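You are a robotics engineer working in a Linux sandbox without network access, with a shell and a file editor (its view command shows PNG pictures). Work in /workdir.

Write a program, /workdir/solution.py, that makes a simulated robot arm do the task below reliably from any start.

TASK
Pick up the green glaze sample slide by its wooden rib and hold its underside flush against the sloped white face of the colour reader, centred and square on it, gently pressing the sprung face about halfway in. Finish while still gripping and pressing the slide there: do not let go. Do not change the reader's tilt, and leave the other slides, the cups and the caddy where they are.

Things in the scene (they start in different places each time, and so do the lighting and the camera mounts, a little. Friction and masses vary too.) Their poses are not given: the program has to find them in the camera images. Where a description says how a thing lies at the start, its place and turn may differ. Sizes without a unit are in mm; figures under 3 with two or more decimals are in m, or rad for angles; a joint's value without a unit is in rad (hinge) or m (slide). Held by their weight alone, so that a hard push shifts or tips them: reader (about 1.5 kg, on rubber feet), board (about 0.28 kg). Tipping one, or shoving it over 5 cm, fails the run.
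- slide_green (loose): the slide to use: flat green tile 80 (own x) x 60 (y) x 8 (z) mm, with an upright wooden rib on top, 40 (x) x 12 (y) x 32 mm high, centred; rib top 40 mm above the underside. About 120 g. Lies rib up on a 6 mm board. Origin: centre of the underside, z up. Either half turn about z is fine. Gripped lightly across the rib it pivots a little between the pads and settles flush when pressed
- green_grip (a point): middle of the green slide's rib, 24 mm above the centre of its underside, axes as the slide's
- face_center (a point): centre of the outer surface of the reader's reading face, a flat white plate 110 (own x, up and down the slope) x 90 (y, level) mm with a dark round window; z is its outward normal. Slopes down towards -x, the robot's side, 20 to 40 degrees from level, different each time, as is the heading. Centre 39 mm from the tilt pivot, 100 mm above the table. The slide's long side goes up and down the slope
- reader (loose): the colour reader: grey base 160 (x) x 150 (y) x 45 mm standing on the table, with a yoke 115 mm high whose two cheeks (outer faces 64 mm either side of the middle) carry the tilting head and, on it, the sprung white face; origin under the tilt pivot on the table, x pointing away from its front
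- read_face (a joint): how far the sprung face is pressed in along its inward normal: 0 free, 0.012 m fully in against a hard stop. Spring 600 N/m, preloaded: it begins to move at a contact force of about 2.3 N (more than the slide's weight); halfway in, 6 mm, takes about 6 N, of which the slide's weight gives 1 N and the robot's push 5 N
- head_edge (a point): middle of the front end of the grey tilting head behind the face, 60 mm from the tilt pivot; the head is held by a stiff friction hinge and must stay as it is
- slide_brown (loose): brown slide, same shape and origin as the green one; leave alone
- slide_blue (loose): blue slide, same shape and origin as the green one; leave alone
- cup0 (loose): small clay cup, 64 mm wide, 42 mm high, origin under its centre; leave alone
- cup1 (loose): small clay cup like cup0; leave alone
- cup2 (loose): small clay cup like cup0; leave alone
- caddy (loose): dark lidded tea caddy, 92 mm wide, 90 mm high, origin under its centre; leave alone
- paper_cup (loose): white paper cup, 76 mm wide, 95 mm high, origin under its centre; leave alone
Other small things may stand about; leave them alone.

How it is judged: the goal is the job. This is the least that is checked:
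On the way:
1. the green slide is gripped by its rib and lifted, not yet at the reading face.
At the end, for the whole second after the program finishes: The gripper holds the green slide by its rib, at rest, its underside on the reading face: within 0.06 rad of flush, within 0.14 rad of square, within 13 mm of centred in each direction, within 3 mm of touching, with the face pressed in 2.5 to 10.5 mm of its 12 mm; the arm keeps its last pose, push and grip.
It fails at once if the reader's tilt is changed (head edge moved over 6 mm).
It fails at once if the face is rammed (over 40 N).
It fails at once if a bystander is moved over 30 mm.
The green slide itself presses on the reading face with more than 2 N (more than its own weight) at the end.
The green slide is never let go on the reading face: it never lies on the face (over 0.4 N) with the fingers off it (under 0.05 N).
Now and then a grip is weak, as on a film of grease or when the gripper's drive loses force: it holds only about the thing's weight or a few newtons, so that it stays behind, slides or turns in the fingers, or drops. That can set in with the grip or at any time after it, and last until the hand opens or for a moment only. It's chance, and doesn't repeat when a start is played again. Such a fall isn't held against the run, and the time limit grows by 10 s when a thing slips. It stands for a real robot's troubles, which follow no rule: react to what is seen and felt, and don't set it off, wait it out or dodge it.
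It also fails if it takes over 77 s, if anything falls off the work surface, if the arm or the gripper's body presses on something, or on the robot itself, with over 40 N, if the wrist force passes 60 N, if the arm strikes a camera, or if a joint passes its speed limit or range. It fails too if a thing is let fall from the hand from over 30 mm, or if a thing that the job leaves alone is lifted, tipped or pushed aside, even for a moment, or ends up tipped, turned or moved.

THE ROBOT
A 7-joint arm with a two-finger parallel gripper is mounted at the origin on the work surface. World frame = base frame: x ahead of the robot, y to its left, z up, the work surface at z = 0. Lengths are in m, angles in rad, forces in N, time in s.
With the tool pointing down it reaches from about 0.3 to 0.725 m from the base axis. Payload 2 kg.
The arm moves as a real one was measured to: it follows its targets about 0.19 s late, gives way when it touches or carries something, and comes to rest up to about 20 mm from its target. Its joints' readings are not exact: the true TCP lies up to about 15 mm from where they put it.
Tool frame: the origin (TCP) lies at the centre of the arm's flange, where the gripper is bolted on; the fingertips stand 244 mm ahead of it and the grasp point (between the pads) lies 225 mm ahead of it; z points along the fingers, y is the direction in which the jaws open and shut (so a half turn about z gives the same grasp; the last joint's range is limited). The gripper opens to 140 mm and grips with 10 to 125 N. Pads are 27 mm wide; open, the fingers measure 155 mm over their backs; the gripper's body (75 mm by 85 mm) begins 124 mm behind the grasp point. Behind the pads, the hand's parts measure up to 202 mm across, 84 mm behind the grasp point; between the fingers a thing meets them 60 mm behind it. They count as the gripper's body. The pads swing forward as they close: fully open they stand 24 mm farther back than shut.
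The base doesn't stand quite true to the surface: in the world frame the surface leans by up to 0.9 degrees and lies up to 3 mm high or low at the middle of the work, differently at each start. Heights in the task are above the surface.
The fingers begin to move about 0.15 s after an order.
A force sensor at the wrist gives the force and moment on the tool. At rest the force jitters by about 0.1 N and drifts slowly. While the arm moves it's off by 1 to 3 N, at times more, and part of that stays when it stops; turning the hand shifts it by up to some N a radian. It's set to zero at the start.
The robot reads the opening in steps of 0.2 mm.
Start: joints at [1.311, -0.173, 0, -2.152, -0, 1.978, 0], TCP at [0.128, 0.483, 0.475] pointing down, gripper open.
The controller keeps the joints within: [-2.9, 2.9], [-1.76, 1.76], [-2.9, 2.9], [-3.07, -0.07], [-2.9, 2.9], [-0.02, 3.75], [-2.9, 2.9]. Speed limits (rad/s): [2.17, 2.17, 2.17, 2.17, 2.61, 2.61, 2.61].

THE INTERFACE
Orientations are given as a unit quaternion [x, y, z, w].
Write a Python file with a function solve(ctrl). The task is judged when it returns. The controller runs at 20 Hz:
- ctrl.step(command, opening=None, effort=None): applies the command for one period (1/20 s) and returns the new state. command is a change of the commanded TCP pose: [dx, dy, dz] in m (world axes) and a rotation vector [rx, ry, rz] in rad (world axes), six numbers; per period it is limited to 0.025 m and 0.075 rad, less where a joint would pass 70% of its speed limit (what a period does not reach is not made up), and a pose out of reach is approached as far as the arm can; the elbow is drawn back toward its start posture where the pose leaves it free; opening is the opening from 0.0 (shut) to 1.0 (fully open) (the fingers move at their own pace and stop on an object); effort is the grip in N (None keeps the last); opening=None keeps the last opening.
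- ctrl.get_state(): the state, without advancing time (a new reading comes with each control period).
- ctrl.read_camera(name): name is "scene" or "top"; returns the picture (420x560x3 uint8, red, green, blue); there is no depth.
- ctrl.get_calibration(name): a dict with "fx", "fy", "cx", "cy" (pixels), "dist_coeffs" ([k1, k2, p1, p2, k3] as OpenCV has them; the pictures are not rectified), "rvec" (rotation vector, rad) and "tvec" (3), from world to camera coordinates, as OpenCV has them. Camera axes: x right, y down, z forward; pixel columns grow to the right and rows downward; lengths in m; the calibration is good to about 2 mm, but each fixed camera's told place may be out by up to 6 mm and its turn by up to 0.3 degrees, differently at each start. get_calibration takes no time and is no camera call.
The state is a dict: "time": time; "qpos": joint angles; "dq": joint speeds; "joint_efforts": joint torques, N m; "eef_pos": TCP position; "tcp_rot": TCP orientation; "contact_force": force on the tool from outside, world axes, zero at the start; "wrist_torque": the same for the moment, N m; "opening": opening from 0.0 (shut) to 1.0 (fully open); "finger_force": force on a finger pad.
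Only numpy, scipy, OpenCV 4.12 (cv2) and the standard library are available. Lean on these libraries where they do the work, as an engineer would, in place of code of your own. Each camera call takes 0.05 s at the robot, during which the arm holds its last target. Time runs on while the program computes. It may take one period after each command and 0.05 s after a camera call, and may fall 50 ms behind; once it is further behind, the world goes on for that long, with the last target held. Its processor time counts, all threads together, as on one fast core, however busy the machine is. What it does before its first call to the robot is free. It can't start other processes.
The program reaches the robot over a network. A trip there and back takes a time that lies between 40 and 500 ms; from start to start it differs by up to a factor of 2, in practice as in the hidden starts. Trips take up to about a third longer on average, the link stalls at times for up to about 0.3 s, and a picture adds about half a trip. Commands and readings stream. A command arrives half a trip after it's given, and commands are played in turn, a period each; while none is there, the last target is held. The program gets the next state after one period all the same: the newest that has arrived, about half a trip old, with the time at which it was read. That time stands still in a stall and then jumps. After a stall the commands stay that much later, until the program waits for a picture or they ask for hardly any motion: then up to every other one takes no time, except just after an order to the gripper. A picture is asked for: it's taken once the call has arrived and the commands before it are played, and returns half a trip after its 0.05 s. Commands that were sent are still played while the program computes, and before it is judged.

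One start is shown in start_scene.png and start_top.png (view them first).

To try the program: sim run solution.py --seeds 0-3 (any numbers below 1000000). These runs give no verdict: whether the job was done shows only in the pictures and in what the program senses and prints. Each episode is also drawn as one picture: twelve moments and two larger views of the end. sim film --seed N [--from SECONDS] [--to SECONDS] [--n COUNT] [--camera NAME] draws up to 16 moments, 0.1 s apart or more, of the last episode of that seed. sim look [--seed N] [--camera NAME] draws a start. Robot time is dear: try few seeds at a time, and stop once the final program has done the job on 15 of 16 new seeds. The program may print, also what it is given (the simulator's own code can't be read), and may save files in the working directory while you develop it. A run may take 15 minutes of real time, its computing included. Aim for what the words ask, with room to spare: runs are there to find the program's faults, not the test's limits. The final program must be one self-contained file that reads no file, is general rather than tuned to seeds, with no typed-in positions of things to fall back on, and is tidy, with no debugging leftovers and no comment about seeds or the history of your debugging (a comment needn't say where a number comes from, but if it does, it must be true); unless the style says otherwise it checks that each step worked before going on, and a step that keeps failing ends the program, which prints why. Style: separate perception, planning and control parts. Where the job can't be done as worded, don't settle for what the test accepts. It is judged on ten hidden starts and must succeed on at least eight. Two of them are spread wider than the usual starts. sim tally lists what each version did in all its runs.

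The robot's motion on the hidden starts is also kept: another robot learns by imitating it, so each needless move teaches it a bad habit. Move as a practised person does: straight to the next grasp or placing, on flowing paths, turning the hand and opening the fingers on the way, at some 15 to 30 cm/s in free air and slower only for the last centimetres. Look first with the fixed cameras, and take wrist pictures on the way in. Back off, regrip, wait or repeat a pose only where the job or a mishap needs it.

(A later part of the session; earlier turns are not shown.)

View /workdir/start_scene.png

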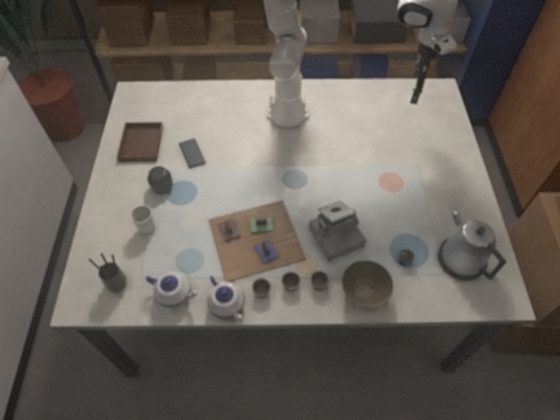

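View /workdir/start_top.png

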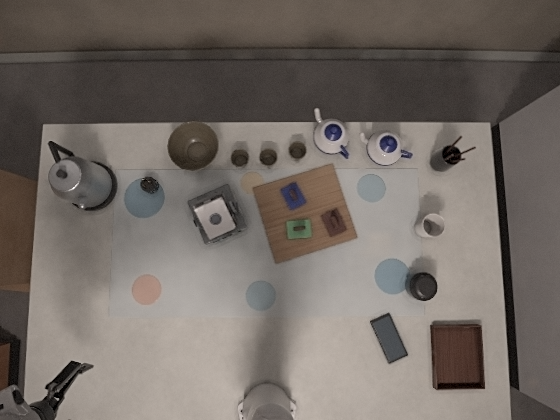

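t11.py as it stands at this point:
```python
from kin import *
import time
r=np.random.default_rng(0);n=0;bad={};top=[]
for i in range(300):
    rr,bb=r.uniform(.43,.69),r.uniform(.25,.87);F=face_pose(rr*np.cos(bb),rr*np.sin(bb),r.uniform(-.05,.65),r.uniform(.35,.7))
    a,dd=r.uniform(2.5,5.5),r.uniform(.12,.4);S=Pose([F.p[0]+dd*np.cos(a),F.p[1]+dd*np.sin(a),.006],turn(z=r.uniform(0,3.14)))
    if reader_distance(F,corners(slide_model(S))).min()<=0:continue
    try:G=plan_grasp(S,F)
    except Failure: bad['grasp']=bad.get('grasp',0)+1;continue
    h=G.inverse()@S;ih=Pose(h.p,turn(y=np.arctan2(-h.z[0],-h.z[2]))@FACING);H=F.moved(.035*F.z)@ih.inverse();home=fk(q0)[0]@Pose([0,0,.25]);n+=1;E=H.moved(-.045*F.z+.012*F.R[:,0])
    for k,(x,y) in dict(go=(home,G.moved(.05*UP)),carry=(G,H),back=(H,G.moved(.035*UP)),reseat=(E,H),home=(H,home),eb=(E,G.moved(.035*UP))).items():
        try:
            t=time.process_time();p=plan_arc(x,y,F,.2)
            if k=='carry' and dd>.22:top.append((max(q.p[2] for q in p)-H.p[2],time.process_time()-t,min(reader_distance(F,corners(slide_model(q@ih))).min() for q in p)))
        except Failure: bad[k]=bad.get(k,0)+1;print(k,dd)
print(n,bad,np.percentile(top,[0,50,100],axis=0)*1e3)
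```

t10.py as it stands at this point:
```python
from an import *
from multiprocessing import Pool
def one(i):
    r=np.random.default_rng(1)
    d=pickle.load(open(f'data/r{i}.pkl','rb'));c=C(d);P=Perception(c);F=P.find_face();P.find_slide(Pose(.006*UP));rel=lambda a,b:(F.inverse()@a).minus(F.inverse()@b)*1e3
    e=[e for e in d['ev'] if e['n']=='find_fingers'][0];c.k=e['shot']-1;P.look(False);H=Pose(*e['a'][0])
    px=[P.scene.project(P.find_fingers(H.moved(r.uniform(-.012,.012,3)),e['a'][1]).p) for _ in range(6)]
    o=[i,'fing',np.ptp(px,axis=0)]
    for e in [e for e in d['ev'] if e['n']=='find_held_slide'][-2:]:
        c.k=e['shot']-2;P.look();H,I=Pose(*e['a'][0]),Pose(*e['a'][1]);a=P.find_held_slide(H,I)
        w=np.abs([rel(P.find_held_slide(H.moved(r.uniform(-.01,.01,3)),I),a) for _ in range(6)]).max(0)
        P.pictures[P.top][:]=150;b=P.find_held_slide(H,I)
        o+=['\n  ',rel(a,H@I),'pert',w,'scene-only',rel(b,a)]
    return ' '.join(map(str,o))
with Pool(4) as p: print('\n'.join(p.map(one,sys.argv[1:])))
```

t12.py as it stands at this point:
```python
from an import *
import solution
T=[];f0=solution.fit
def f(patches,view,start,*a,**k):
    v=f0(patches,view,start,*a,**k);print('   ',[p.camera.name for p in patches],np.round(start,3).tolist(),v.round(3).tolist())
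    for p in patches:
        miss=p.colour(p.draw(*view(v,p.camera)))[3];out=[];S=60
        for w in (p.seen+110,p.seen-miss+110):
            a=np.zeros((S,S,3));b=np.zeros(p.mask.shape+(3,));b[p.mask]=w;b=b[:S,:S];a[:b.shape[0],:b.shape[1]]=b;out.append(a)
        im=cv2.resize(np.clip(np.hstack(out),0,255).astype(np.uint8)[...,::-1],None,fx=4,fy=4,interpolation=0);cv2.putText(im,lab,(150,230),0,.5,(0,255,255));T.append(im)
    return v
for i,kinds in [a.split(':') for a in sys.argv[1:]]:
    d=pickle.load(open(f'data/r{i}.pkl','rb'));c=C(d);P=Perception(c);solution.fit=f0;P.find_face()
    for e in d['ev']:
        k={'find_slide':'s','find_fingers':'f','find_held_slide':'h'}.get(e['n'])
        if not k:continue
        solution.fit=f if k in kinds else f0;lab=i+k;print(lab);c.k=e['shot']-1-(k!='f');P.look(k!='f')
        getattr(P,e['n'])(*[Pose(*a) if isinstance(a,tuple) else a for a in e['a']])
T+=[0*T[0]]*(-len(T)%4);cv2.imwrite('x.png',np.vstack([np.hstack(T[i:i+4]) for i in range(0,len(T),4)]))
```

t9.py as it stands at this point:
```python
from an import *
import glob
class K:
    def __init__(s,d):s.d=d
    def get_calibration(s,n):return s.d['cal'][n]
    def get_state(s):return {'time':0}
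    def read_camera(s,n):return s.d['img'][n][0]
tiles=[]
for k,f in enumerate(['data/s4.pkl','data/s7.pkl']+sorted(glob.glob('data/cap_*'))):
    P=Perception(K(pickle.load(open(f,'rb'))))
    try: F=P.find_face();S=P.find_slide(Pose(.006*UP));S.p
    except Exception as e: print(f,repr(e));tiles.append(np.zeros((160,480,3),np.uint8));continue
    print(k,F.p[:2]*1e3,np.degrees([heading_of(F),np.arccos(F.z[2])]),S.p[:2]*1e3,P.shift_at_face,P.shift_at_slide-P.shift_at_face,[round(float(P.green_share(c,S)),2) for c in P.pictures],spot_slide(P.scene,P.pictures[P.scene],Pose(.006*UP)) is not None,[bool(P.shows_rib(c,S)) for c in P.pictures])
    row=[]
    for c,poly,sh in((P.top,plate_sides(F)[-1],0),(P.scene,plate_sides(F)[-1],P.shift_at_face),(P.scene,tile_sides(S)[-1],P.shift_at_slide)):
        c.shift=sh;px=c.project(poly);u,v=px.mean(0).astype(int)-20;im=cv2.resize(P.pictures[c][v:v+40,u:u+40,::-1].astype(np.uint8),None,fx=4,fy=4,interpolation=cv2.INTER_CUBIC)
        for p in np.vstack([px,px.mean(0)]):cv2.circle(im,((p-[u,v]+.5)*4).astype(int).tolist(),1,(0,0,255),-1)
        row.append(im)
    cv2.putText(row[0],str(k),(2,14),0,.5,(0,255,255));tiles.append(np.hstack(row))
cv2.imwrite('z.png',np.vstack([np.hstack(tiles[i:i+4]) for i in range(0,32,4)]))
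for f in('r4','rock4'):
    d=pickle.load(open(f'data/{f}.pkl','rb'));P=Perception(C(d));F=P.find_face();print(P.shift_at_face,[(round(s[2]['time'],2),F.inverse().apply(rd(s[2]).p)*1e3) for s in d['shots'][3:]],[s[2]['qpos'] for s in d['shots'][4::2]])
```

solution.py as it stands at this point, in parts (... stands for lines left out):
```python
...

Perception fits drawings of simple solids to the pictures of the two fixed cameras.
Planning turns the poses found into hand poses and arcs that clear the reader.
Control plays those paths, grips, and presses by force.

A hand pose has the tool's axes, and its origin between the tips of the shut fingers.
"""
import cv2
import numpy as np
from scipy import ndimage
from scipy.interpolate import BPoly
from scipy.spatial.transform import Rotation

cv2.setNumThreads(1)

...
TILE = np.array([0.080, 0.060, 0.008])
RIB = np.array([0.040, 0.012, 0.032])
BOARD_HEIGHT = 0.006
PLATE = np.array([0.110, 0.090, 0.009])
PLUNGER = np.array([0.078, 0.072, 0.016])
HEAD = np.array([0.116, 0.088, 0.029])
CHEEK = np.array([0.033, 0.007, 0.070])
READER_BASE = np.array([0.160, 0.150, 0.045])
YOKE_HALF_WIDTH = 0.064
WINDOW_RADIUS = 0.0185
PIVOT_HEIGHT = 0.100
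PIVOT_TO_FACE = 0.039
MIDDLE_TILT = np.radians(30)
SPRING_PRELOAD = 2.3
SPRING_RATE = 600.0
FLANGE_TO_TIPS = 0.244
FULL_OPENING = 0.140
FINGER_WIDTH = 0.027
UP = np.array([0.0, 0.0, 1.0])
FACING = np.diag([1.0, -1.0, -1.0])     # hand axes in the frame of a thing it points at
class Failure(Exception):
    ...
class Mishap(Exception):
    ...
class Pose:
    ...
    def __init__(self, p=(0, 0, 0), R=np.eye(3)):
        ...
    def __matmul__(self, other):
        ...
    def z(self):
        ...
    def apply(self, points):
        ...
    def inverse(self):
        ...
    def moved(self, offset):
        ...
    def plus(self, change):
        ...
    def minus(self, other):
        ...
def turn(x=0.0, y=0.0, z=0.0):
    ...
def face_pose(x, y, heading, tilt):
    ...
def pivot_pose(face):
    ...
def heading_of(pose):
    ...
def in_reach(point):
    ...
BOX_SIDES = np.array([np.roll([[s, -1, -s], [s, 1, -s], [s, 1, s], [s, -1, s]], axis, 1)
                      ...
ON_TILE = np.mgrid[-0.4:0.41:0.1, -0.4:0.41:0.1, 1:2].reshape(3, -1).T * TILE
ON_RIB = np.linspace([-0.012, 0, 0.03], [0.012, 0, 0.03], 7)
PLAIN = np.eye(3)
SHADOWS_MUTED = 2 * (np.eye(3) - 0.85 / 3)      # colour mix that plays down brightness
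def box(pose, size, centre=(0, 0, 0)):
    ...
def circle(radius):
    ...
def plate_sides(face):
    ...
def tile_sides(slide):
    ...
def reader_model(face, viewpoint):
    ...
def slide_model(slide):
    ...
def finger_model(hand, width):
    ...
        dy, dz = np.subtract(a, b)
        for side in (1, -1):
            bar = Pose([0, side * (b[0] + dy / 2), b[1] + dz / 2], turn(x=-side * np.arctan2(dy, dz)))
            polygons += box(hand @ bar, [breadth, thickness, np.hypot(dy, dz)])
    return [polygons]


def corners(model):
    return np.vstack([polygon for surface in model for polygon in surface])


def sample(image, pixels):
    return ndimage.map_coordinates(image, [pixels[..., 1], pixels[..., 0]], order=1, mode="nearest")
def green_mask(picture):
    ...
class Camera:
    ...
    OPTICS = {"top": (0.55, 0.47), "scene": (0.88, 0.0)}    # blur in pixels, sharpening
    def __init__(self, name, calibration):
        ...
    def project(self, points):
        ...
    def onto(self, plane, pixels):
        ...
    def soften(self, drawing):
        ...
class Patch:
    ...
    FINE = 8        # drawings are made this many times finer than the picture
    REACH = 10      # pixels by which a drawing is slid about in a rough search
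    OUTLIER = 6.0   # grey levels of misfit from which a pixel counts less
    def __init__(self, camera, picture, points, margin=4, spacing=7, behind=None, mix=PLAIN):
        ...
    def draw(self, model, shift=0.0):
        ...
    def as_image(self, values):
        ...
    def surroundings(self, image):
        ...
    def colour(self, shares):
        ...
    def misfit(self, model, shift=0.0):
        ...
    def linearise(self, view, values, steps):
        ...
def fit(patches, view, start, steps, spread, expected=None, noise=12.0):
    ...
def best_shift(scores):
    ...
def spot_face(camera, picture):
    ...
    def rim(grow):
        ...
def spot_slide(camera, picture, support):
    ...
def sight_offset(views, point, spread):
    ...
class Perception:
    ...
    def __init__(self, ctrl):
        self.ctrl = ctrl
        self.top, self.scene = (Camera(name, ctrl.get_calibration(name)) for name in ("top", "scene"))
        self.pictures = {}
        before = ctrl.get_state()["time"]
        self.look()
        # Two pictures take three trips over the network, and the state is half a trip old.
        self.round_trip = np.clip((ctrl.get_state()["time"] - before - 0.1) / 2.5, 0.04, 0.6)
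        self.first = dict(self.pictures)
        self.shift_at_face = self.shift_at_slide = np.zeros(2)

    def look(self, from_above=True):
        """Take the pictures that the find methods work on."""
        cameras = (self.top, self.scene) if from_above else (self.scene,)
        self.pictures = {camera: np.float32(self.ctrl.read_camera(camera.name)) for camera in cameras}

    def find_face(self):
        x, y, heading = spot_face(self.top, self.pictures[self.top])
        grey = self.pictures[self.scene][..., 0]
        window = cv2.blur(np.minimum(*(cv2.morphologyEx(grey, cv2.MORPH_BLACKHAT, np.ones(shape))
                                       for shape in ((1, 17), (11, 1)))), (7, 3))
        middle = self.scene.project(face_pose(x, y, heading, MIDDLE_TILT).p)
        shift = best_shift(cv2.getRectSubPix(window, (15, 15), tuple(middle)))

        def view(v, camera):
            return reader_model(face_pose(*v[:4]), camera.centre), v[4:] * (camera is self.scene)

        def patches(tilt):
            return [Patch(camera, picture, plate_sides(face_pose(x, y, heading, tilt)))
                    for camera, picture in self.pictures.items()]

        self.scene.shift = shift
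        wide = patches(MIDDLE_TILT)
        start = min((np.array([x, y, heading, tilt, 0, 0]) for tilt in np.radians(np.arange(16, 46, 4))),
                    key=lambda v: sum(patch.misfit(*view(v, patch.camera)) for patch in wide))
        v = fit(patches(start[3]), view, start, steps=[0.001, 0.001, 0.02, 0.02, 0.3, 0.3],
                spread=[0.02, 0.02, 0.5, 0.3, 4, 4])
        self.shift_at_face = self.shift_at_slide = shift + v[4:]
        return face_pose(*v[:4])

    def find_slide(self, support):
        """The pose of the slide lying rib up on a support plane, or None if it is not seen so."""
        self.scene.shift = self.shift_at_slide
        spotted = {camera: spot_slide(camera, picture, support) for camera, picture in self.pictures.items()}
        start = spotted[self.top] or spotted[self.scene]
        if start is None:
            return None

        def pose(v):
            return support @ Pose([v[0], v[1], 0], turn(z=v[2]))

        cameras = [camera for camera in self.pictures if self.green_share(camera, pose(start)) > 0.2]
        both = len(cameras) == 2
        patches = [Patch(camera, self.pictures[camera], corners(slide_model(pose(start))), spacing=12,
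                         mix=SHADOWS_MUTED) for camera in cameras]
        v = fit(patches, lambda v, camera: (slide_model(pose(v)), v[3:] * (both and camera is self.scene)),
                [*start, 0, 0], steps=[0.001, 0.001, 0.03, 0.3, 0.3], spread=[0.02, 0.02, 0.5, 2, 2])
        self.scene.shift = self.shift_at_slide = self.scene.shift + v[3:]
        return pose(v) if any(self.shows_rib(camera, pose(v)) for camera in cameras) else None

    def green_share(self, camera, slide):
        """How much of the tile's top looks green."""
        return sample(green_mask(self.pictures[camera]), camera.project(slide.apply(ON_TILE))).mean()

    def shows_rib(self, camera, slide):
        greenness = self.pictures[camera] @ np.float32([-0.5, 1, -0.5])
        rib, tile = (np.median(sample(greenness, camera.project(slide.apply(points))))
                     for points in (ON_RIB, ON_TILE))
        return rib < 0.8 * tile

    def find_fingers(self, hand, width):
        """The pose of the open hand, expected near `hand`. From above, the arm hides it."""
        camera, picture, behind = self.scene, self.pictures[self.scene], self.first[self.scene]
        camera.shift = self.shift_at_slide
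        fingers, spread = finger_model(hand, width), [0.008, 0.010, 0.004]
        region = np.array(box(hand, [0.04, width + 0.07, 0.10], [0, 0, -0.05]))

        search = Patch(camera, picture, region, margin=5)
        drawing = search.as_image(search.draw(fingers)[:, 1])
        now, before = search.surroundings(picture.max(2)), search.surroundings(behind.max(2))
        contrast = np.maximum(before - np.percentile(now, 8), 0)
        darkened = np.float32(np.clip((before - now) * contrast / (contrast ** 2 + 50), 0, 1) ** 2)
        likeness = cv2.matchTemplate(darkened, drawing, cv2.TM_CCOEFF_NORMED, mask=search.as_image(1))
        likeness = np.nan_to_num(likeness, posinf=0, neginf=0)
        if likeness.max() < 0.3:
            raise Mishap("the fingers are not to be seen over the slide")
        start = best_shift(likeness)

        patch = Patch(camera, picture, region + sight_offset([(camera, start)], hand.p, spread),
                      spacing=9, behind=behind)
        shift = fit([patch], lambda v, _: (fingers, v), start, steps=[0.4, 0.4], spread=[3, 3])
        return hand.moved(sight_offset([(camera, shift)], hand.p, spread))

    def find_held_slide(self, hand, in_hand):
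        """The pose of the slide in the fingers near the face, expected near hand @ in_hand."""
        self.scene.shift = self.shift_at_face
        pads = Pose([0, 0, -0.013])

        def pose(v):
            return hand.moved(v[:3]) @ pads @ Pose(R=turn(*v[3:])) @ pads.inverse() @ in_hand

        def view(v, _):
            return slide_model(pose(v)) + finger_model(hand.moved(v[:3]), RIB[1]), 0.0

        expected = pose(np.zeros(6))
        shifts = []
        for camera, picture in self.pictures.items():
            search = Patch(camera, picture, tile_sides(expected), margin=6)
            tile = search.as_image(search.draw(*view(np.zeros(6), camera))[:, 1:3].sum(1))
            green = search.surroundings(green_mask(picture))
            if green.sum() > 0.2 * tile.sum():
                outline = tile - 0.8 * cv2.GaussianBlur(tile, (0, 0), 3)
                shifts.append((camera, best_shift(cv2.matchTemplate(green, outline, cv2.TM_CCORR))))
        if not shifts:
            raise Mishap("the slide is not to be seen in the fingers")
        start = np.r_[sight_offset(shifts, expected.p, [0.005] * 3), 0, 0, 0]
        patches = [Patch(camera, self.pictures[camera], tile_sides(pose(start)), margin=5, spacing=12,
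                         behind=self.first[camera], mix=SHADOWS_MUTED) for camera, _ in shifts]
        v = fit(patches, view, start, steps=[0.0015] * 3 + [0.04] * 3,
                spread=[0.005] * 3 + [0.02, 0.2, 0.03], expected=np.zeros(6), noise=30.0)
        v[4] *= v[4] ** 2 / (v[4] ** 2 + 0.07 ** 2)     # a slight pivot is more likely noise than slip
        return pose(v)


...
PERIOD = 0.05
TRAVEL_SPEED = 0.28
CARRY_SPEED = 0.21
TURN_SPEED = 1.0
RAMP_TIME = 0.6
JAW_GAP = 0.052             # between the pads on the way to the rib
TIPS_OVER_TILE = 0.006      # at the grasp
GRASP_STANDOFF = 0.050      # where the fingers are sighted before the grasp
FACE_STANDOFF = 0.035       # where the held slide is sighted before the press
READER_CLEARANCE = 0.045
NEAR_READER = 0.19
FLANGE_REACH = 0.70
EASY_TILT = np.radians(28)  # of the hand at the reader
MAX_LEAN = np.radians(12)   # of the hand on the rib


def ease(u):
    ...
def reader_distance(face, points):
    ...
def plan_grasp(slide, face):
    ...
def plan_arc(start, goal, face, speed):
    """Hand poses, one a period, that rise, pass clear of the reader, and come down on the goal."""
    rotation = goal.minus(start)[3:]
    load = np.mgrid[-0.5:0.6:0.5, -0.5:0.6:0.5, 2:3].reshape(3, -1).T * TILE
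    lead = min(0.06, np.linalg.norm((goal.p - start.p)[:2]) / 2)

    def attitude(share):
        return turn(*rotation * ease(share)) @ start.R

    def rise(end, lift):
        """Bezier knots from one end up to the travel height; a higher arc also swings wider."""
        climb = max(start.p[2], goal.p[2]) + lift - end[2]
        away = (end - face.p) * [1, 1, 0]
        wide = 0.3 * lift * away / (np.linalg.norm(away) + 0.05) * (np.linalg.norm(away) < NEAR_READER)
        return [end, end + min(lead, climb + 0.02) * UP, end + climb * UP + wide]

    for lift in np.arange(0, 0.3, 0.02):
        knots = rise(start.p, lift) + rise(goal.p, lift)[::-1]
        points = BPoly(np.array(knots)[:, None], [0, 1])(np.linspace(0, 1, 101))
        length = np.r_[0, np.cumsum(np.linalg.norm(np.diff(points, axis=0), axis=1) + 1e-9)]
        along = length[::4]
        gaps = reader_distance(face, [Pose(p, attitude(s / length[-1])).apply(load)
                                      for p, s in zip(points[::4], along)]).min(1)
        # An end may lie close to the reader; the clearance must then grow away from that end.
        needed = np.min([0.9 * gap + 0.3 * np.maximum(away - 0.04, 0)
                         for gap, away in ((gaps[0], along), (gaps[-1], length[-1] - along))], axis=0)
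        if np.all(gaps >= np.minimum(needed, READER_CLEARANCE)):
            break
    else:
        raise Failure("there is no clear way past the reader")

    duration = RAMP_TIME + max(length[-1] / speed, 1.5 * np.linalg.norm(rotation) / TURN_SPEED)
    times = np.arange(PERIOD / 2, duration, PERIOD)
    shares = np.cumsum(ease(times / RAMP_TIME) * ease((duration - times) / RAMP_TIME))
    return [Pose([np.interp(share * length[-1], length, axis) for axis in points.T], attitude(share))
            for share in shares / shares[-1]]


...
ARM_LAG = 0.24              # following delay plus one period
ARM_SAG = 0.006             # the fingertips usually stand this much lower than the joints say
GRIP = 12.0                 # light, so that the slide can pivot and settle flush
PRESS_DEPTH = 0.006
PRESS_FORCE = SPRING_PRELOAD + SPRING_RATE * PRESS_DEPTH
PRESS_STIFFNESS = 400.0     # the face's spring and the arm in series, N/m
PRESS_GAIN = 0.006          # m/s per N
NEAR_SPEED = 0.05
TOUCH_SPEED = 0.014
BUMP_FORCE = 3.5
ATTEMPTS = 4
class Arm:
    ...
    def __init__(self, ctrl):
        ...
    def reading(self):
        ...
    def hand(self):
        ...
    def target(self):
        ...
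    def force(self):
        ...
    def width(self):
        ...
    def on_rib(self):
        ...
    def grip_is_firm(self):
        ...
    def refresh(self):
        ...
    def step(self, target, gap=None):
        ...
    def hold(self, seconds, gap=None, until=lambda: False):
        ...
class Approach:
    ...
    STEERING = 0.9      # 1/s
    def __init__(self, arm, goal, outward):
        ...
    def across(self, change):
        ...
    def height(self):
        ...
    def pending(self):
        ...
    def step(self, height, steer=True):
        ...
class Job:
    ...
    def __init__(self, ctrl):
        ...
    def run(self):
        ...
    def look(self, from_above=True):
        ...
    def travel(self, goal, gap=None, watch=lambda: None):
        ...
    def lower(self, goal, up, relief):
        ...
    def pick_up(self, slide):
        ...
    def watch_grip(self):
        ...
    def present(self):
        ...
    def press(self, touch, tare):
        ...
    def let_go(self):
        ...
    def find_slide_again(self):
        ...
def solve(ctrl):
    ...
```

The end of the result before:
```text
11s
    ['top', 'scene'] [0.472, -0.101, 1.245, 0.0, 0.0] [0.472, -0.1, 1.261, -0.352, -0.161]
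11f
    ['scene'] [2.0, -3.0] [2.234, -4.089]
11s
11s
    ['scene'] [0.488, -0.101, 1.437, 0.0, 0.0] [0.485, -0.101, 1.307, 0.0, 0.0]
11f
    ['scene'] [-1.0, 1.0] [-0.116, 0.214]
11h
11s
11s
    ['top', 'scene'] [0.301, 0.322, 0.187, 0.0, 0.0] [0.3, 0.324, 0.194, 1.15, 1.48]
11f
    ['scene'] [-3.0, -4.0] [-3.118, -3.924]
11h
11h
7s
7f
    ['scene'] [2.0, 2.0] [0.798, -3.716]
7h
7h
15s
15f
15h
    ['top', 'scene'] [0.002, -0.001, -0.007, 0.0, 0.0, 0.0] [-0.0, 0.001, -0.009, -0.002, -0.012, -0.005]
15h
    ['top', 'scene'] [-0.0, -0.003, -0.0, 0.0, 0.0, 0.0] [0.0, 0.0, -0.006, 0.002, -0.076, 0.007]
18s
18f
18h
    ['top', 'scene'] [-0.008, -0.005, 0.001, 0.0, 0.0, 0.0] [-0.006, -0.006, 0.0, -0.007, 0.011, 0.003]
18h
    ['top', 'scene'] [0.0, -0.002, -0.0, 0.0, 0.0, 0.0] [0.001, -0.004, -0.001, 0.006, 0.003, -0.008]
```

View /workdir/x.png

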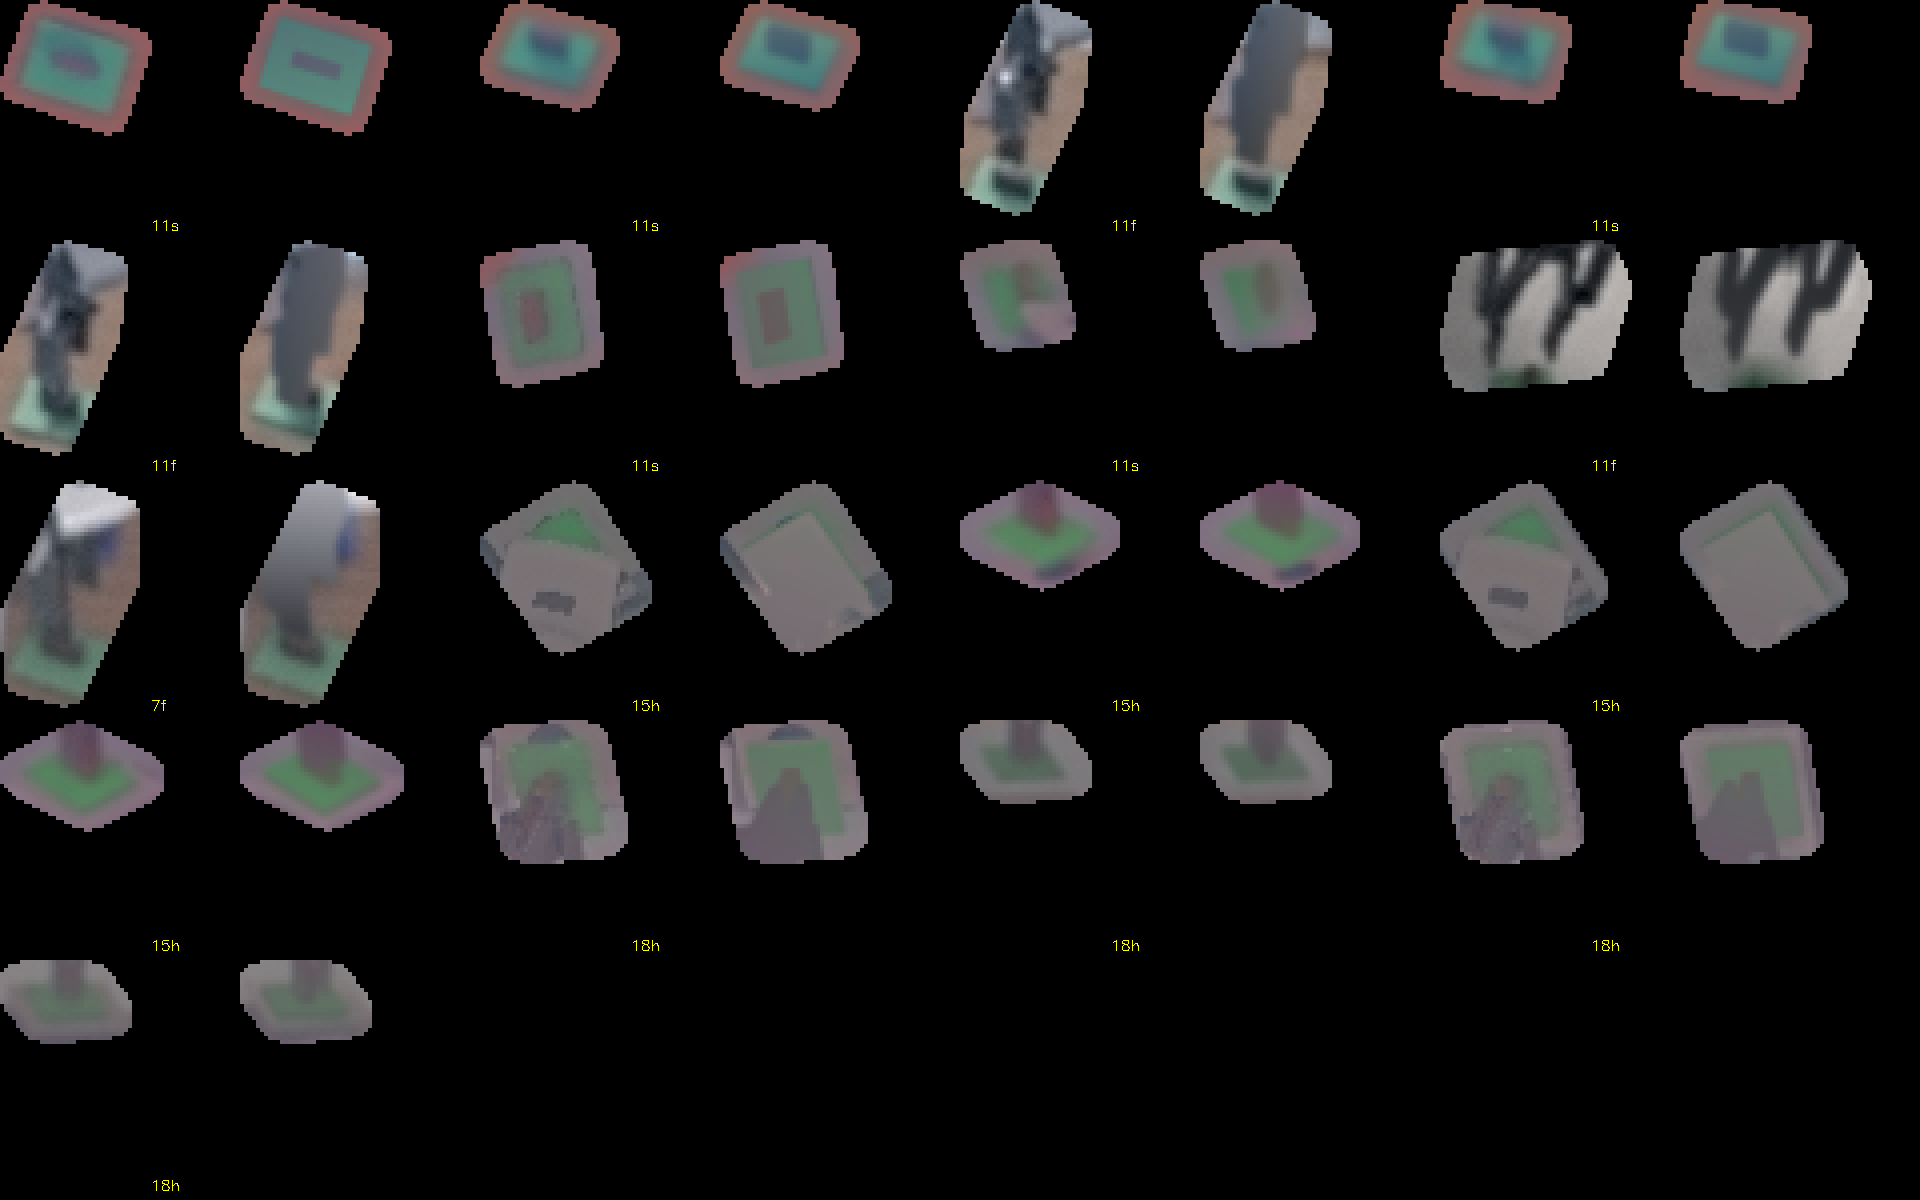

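```bash
cd /workdir; export OPENBLAS_NUM_THREADS=1; python3 - <<'E'
s=open('solution.py').read()
def rep(a,b):
    global s
    assert s.count(a)==1,(a,s.count(a));s=s.replace(a,b)
rep('''def corners(model):''','''def hand_model(hand, width):
    """Two surfaces: the fingers, and the wrist housing that may hide them."""
    wrist = hand @ Pose([0, 0, -FLANGE_TO_TIPS - 0.03], turn(z=np.pi / 4))
    housing = box(wrist, [0.08, 0.08, 0.03]) + box(wrist, [0.05, 0.058, 0.03], [0.061, 0, 0])
    return finger_model(hand, width) + [housing]


def corners(model):''')
rep("fingers, spread = finger_model(hand, width)","fingers, spread = hand_model(hand, width)")
rep("+ finger_model(hand.moved(v[:3]), RIB[1])","+ hand_model(hand.moved(v[:3]), RIB[1])")
rep("[0.04, width + 0.07, 0.10], [0, 0, -0.05]","[0.04, width + 0.05, 0.08], [0, 0, -0.04]")
rep("        self.shift_at_face = self.shift_at_slide = np.zeros(2)\n","        self.ties = []      # (place, shift): where the scene camera was matched to the top camera\n")
rep("    def find_face(self):\n",'''    def attend_to(self, point):
        self.scene.shift = min(self.ties, key=lambda tie: np.linalg.norm(tie[0] - point))[1]

    def find_face(self):
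        """The pose of the reading face. The scene camera sees it at a slant, which tells its tilt."""
''')
rep("        self.shift_at_face = self.shift_at_slide = shift + v[4:]\n        return face_pose(*v[:4])\n","        face = face_pose(*v[:4])\n        self.ties.append((face.p, shift + v[4:]))\n        return face\n")
a=s.index("    def find_slide(self");b=s.index("    def shows_rib")
s=s[:a]+'''    def find_slide(self, support):
        """The pose of the slide lying rib up on a support plane, or None if it is not seen so."""
        spotted = {camera: spot_slide(camera, picture, support) for camera, picture in self.pictures.items()}
        cameras = [camera for camera in spotted if spotted[camera]]
        if not cameras:
            return None
        start = spotted[cameras[0]]
        cameras = [c for c in cameras if np.linalg.norm(np.subtract(spotted[c], start)[:2]) < 0.03]
        both = len(cameras) == 2

        def pose(v):
            return support @ Pose([v[0], v[1], 0], turn(z=v[2]))

        self.attend_to(pose(start).p)
        patches = [Patch(camera, self.pictures[camera], corners(slide_model(pose(start))), spacing=12,
                         mix=SHADOWS_MUTED) for camera in cameras]
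        v = fit(patches, lambda v, camera: (slide_model(pose(v)), v[3:] * (both and camera is self.scene)),
                [*start, 0, 0], steps=[0.001, 0.001, 0.03, 0.3, 0.3], spread=[0.02, 0.02, 0.5, 2, 2])
        if both and self.pictures is self.first:
            self.ties.append((pose(v).p, self.scene.shift + v[3:]))
        return pose(v) if any(self.shows_rib(camera, pose(v)) for camera in cameras) else None

'''+s[b:]
rep("self.first = dict(self.pictures)","self.first = self.pictures")
rep("        camera.shift = self.shift_at_slide\n","        self.attend_to(hand.p)\n")
rep("        self.scene.shift = self.shift_at_face\n","        self.attend_to(hand.p)\n")
rep("READER_CLEARANCE = 0.045\n","READER_CLEARANCES = (0.045, 0.015)      # wanted, and least\n")
rep("    for lift in np.arange(0, 0.3, 0.02):","    for clearance, lift in product(READER_CLEARANCES, np.arange(0, 0.3, 0.02)):")
rep("needed, READER_CLEARANCE)","needed, clearance)")
rep("import cv2\n","from itertools import product\n\nimport cv2\n")
open('solution.py','w').write(s)
E
sed -i 's/P.shift_at_face/P.ties[0][1]/g; s/P.shift_at_slide/P.ties[1][1]/g; s/\[round(float(P.green_share(c,S)),2) for c in P.pictures\],//' an.py t9.py
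python3 t9.py | head -32 | grep -c "True \[True, True\]"; python3 t11.py | tail -3; python3 t10.py 0 3 4 5 6 7 8 11 14 15 16 17 18 19; python3 t12.py 7:f 15:fh 14:fh 5:fh 0:h >/dev/null
```

View /workdir/x.png

```text
32
295 {'go': 1, 'grasp': 1, 'carry': 1, 'back': 1, 'eb': 1} [[  7.62   1.67  35.  ]
 [  7.71   2.1   35.  ]
 [ 65.17   5.37  35.  ]]
0 fing [ 0.4  0.6] 
   [-1.4 -0.2 -8.   3.4 -0.6 -7.5] pert [ 2.6  0.8  3.8  2.6  9.2  9.3] scene-only [  4.8  -0.4   2.6  -3.7 -19.3   0.4] 
   [  4.1  -0.3  -0.4   0.5 -21.2  -3. ] pert [  1.5   0.4   1.1   1.6  20.9   4.1] scene-only [ -0.6   0.2  -1.3  -4.4 -42.6   2.4]
3 fing [ 0.4  0.6] 
   [-10.3  -2.7   0.7 -13.6  -2.4  -4.7] pert [ 3.4  1.2  2.4  4.1  2.4  2.8] scene-only [ 9.  -1.7  0.1  8.   2.6  5. ] 
   [-0.3 -1.3 -2.3  1.3 -2.6  2. ] pert [ 1.9  0.6  2.   1.8  6.7  2.2] scene-only [ 0.3 -1.   0.1  0.2  2.8 -0.4]
4 fing [ 0.4  0.6] 
   [-4.3 -6.6 -0.9  7.3  5.3 10.3] pert [  3.9   1.7   5.   11.8  15.5   7.1] scene-only [  0.   -0.4   1.8  -9.1  -5.3 -10.9] 
   [ 0.1 -7.5 -0.6  4.5 -6.1  1. ] pert [ 0.8  0.5  1.   1.4  5.2  1.2] scene-only [-2.5  1.6 -0.6 -3.6 -1.8 -2.3]
5 fing [ 0.2  0.4] 
   [-5.5 -2.5 -5.9  1.   6.3 -5.6] pert [ 1.7  1.   2.1  2.9  5.3  5.7] scene-only [ 4.2 -1.3  2.5 -1.5 -5.9 -0.1] 
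   [ -1.4  -1.2  -1.8   5.8 -10.7   9.3] pert [ 0.5  0.6  0.8  1.6  2.9  1. ] scene-only [  2.   -1.5   0.9  -2.2 -10.1  -3.5]
6 fing [ 0.4  0.6] 
   [-10.6  -3.7   1.1   6.2  31.   18.3] pert [  1.2   1.1   2.8   2.5  13.1   2. ] scene-only [  4.5  -1.2   2.3  -6.6 -19.5 -16.9] 
   [-6.2 -1.1 -4.5  8.  -5.5 -4.7] pert [ 2.7  1.6  2.7  1.5  6.3  2. ] scene-only [ 5.9 -2.9  3.2 -2.4  5.4  4.3]
7 fing [ 0.5  0.5] 
   [-9.9 -6.3  0.5 -8.4  0.9  2.1] pert [  2.2   2.3   3.5   1.6  10.9   1.5] scene-only [ 6.4  1.5  1.   4.5  8.5 -1.9] 
   [-5.3  1.9 -5.5  4.5 11.6 11. ] pert [  3.6   2.6   6.3   5.1  27.4  12.4] scene-only [ 5.5 -3.   1.9 -1.3 33.8 -8.4]
8 fing [ 0.5  0.5] 
   [-3.9 -4.9 -1.7 -1.4 74.7 -5.7] pert [  1.7   0.9   2.3   2.   21.1   4.3] scene-only [  0.7   0.7  -0.3  -4.1 -58.8  -0.1] 
   [-0.2 -1.1 -0.4  3.4  4.2 -0.1] pert [ 1.4  1.4  1.9  2.9  3.   0.8] scene-only [-0.6  0.1 -0.5 -5.3  1.9 -2.9]
11 fing [ 0.2  0.4] 
   [  4.4  -2.5 -11.3 -13.4  -5.   -5.7] pert [ 5.1  2.4  8.9  2.9  6.1  2.1] scene-only [-5.1  2.2  5.6 10.9 86.4  4.1] 
   [ -5.2   0.5  -5.8 -12.2  30.7   3.6] pert [   1.4    2.     5.4    2.8  126.7    3.7] scene-only [  6.   -1.2   1.2   5.1 -13.3  -2.6]
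14 fing [ 0.1  0.5] 
   [-7.2 -4.2  0.1  5.4 97.3  8. ] pert [  2.5   1.2   3.5   6.5  51.2   3.1] scene-only [  2.7  -0.1   1.3  -8.8 -76.1  -7.9] 
   [ 0.1 -3.2 -0.6  4.   0.5 -5.2] pert [ 1.1  1.4  2.5  2.5  0.4  1.4] scene-only [-1.2  0.9 -0.4 -3.6  5.6  2.1]
15 fing [ 0.3  0.3] 
   [ 2.3 -4.7 -3.6 -3.1  0.6 -0.9] pert [ 2.   0.8  2.   1.3  1.3  4. ] scene-only [-1.5  2.3 -1.  -2.6 -1.3 -5.4] 
   [ 0.7 -5.2 -1.9  2.5 67.4 -6. ] pert [  5.8   5.4   3.3   2.4  33.4   2.1] scene-only [ -1.7   2.8  -1.2  -5.  -28.6  -3.3]
16 fing [ 0.6  0.8] 
   [-5.9 -4.5 -0.1  2.6 24.5  6.4] pert [  1.4   1.5   2.8   0.9  36.    2.1] scene-only [ 0.8 -0.3  0.6 -4.7 -6.1 -9.6] 
   [-0.4 -2.3  1.1  4.3 -0.3 -0.4] pert [ 0.9  1.4  1.5  2.1  0.3  1.7] scene-only [-1.6  0.2 -0.9 -2.4  0.5 -1.1]
17 fing [ 0.2  0.2] 
   [-6.2 -6.  -3.2 -0.9 -1.4 -3.9] pert [ 1.6  1.8  2.7  3.6  6.   5.8] scene-only [ 4.2 -0.2  1.2  2.5  1.4 -1.8] 
   [ -0.4  -2.   -0.2   7.3 -11.6  11.9] pert [ 1.8  0.9  1.2  2.2  5.   3.8] scene-only [ 0.  -0.3  0.1 -2.8  8.3 -4.8]
18 fing [ 0.3  0.7] 
   [-5.  -5.5  4.  -7.7 -0.3 -1.6] pert [ 1.5  0.3  1.5  4.1  0.4  2.6] scene-only [ 1.9 -1.8  0.4  1.6  0.1 -0.3] 
   [-0.4 -4.1 -1.1  6.5 -0.   7.3] pert [ 2.9  1.1  1.5  1.3  1.   3.7] scene-only [-0.  -0.2 -0.6 -2.4  2.5 -3.3]
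19 fing [ 0.1  0.7] 
   [ -5.6  -8.8  -5.7 -13.   -0.8   3.6] pert [ 1.7  1.2  3.1  1.   1.7  2.1] scene-only [ 4.8  0.5  1.9  5.2  0.6 -2.7] 
   [-1.8 -1.7  0.5  1.  -6.8  1.3] pert [ 2.4  1.7  2.4  5.   6.6  2.7] scene-only [ 0.8  0.7  0.7  0.4  6.5  0.9]
```

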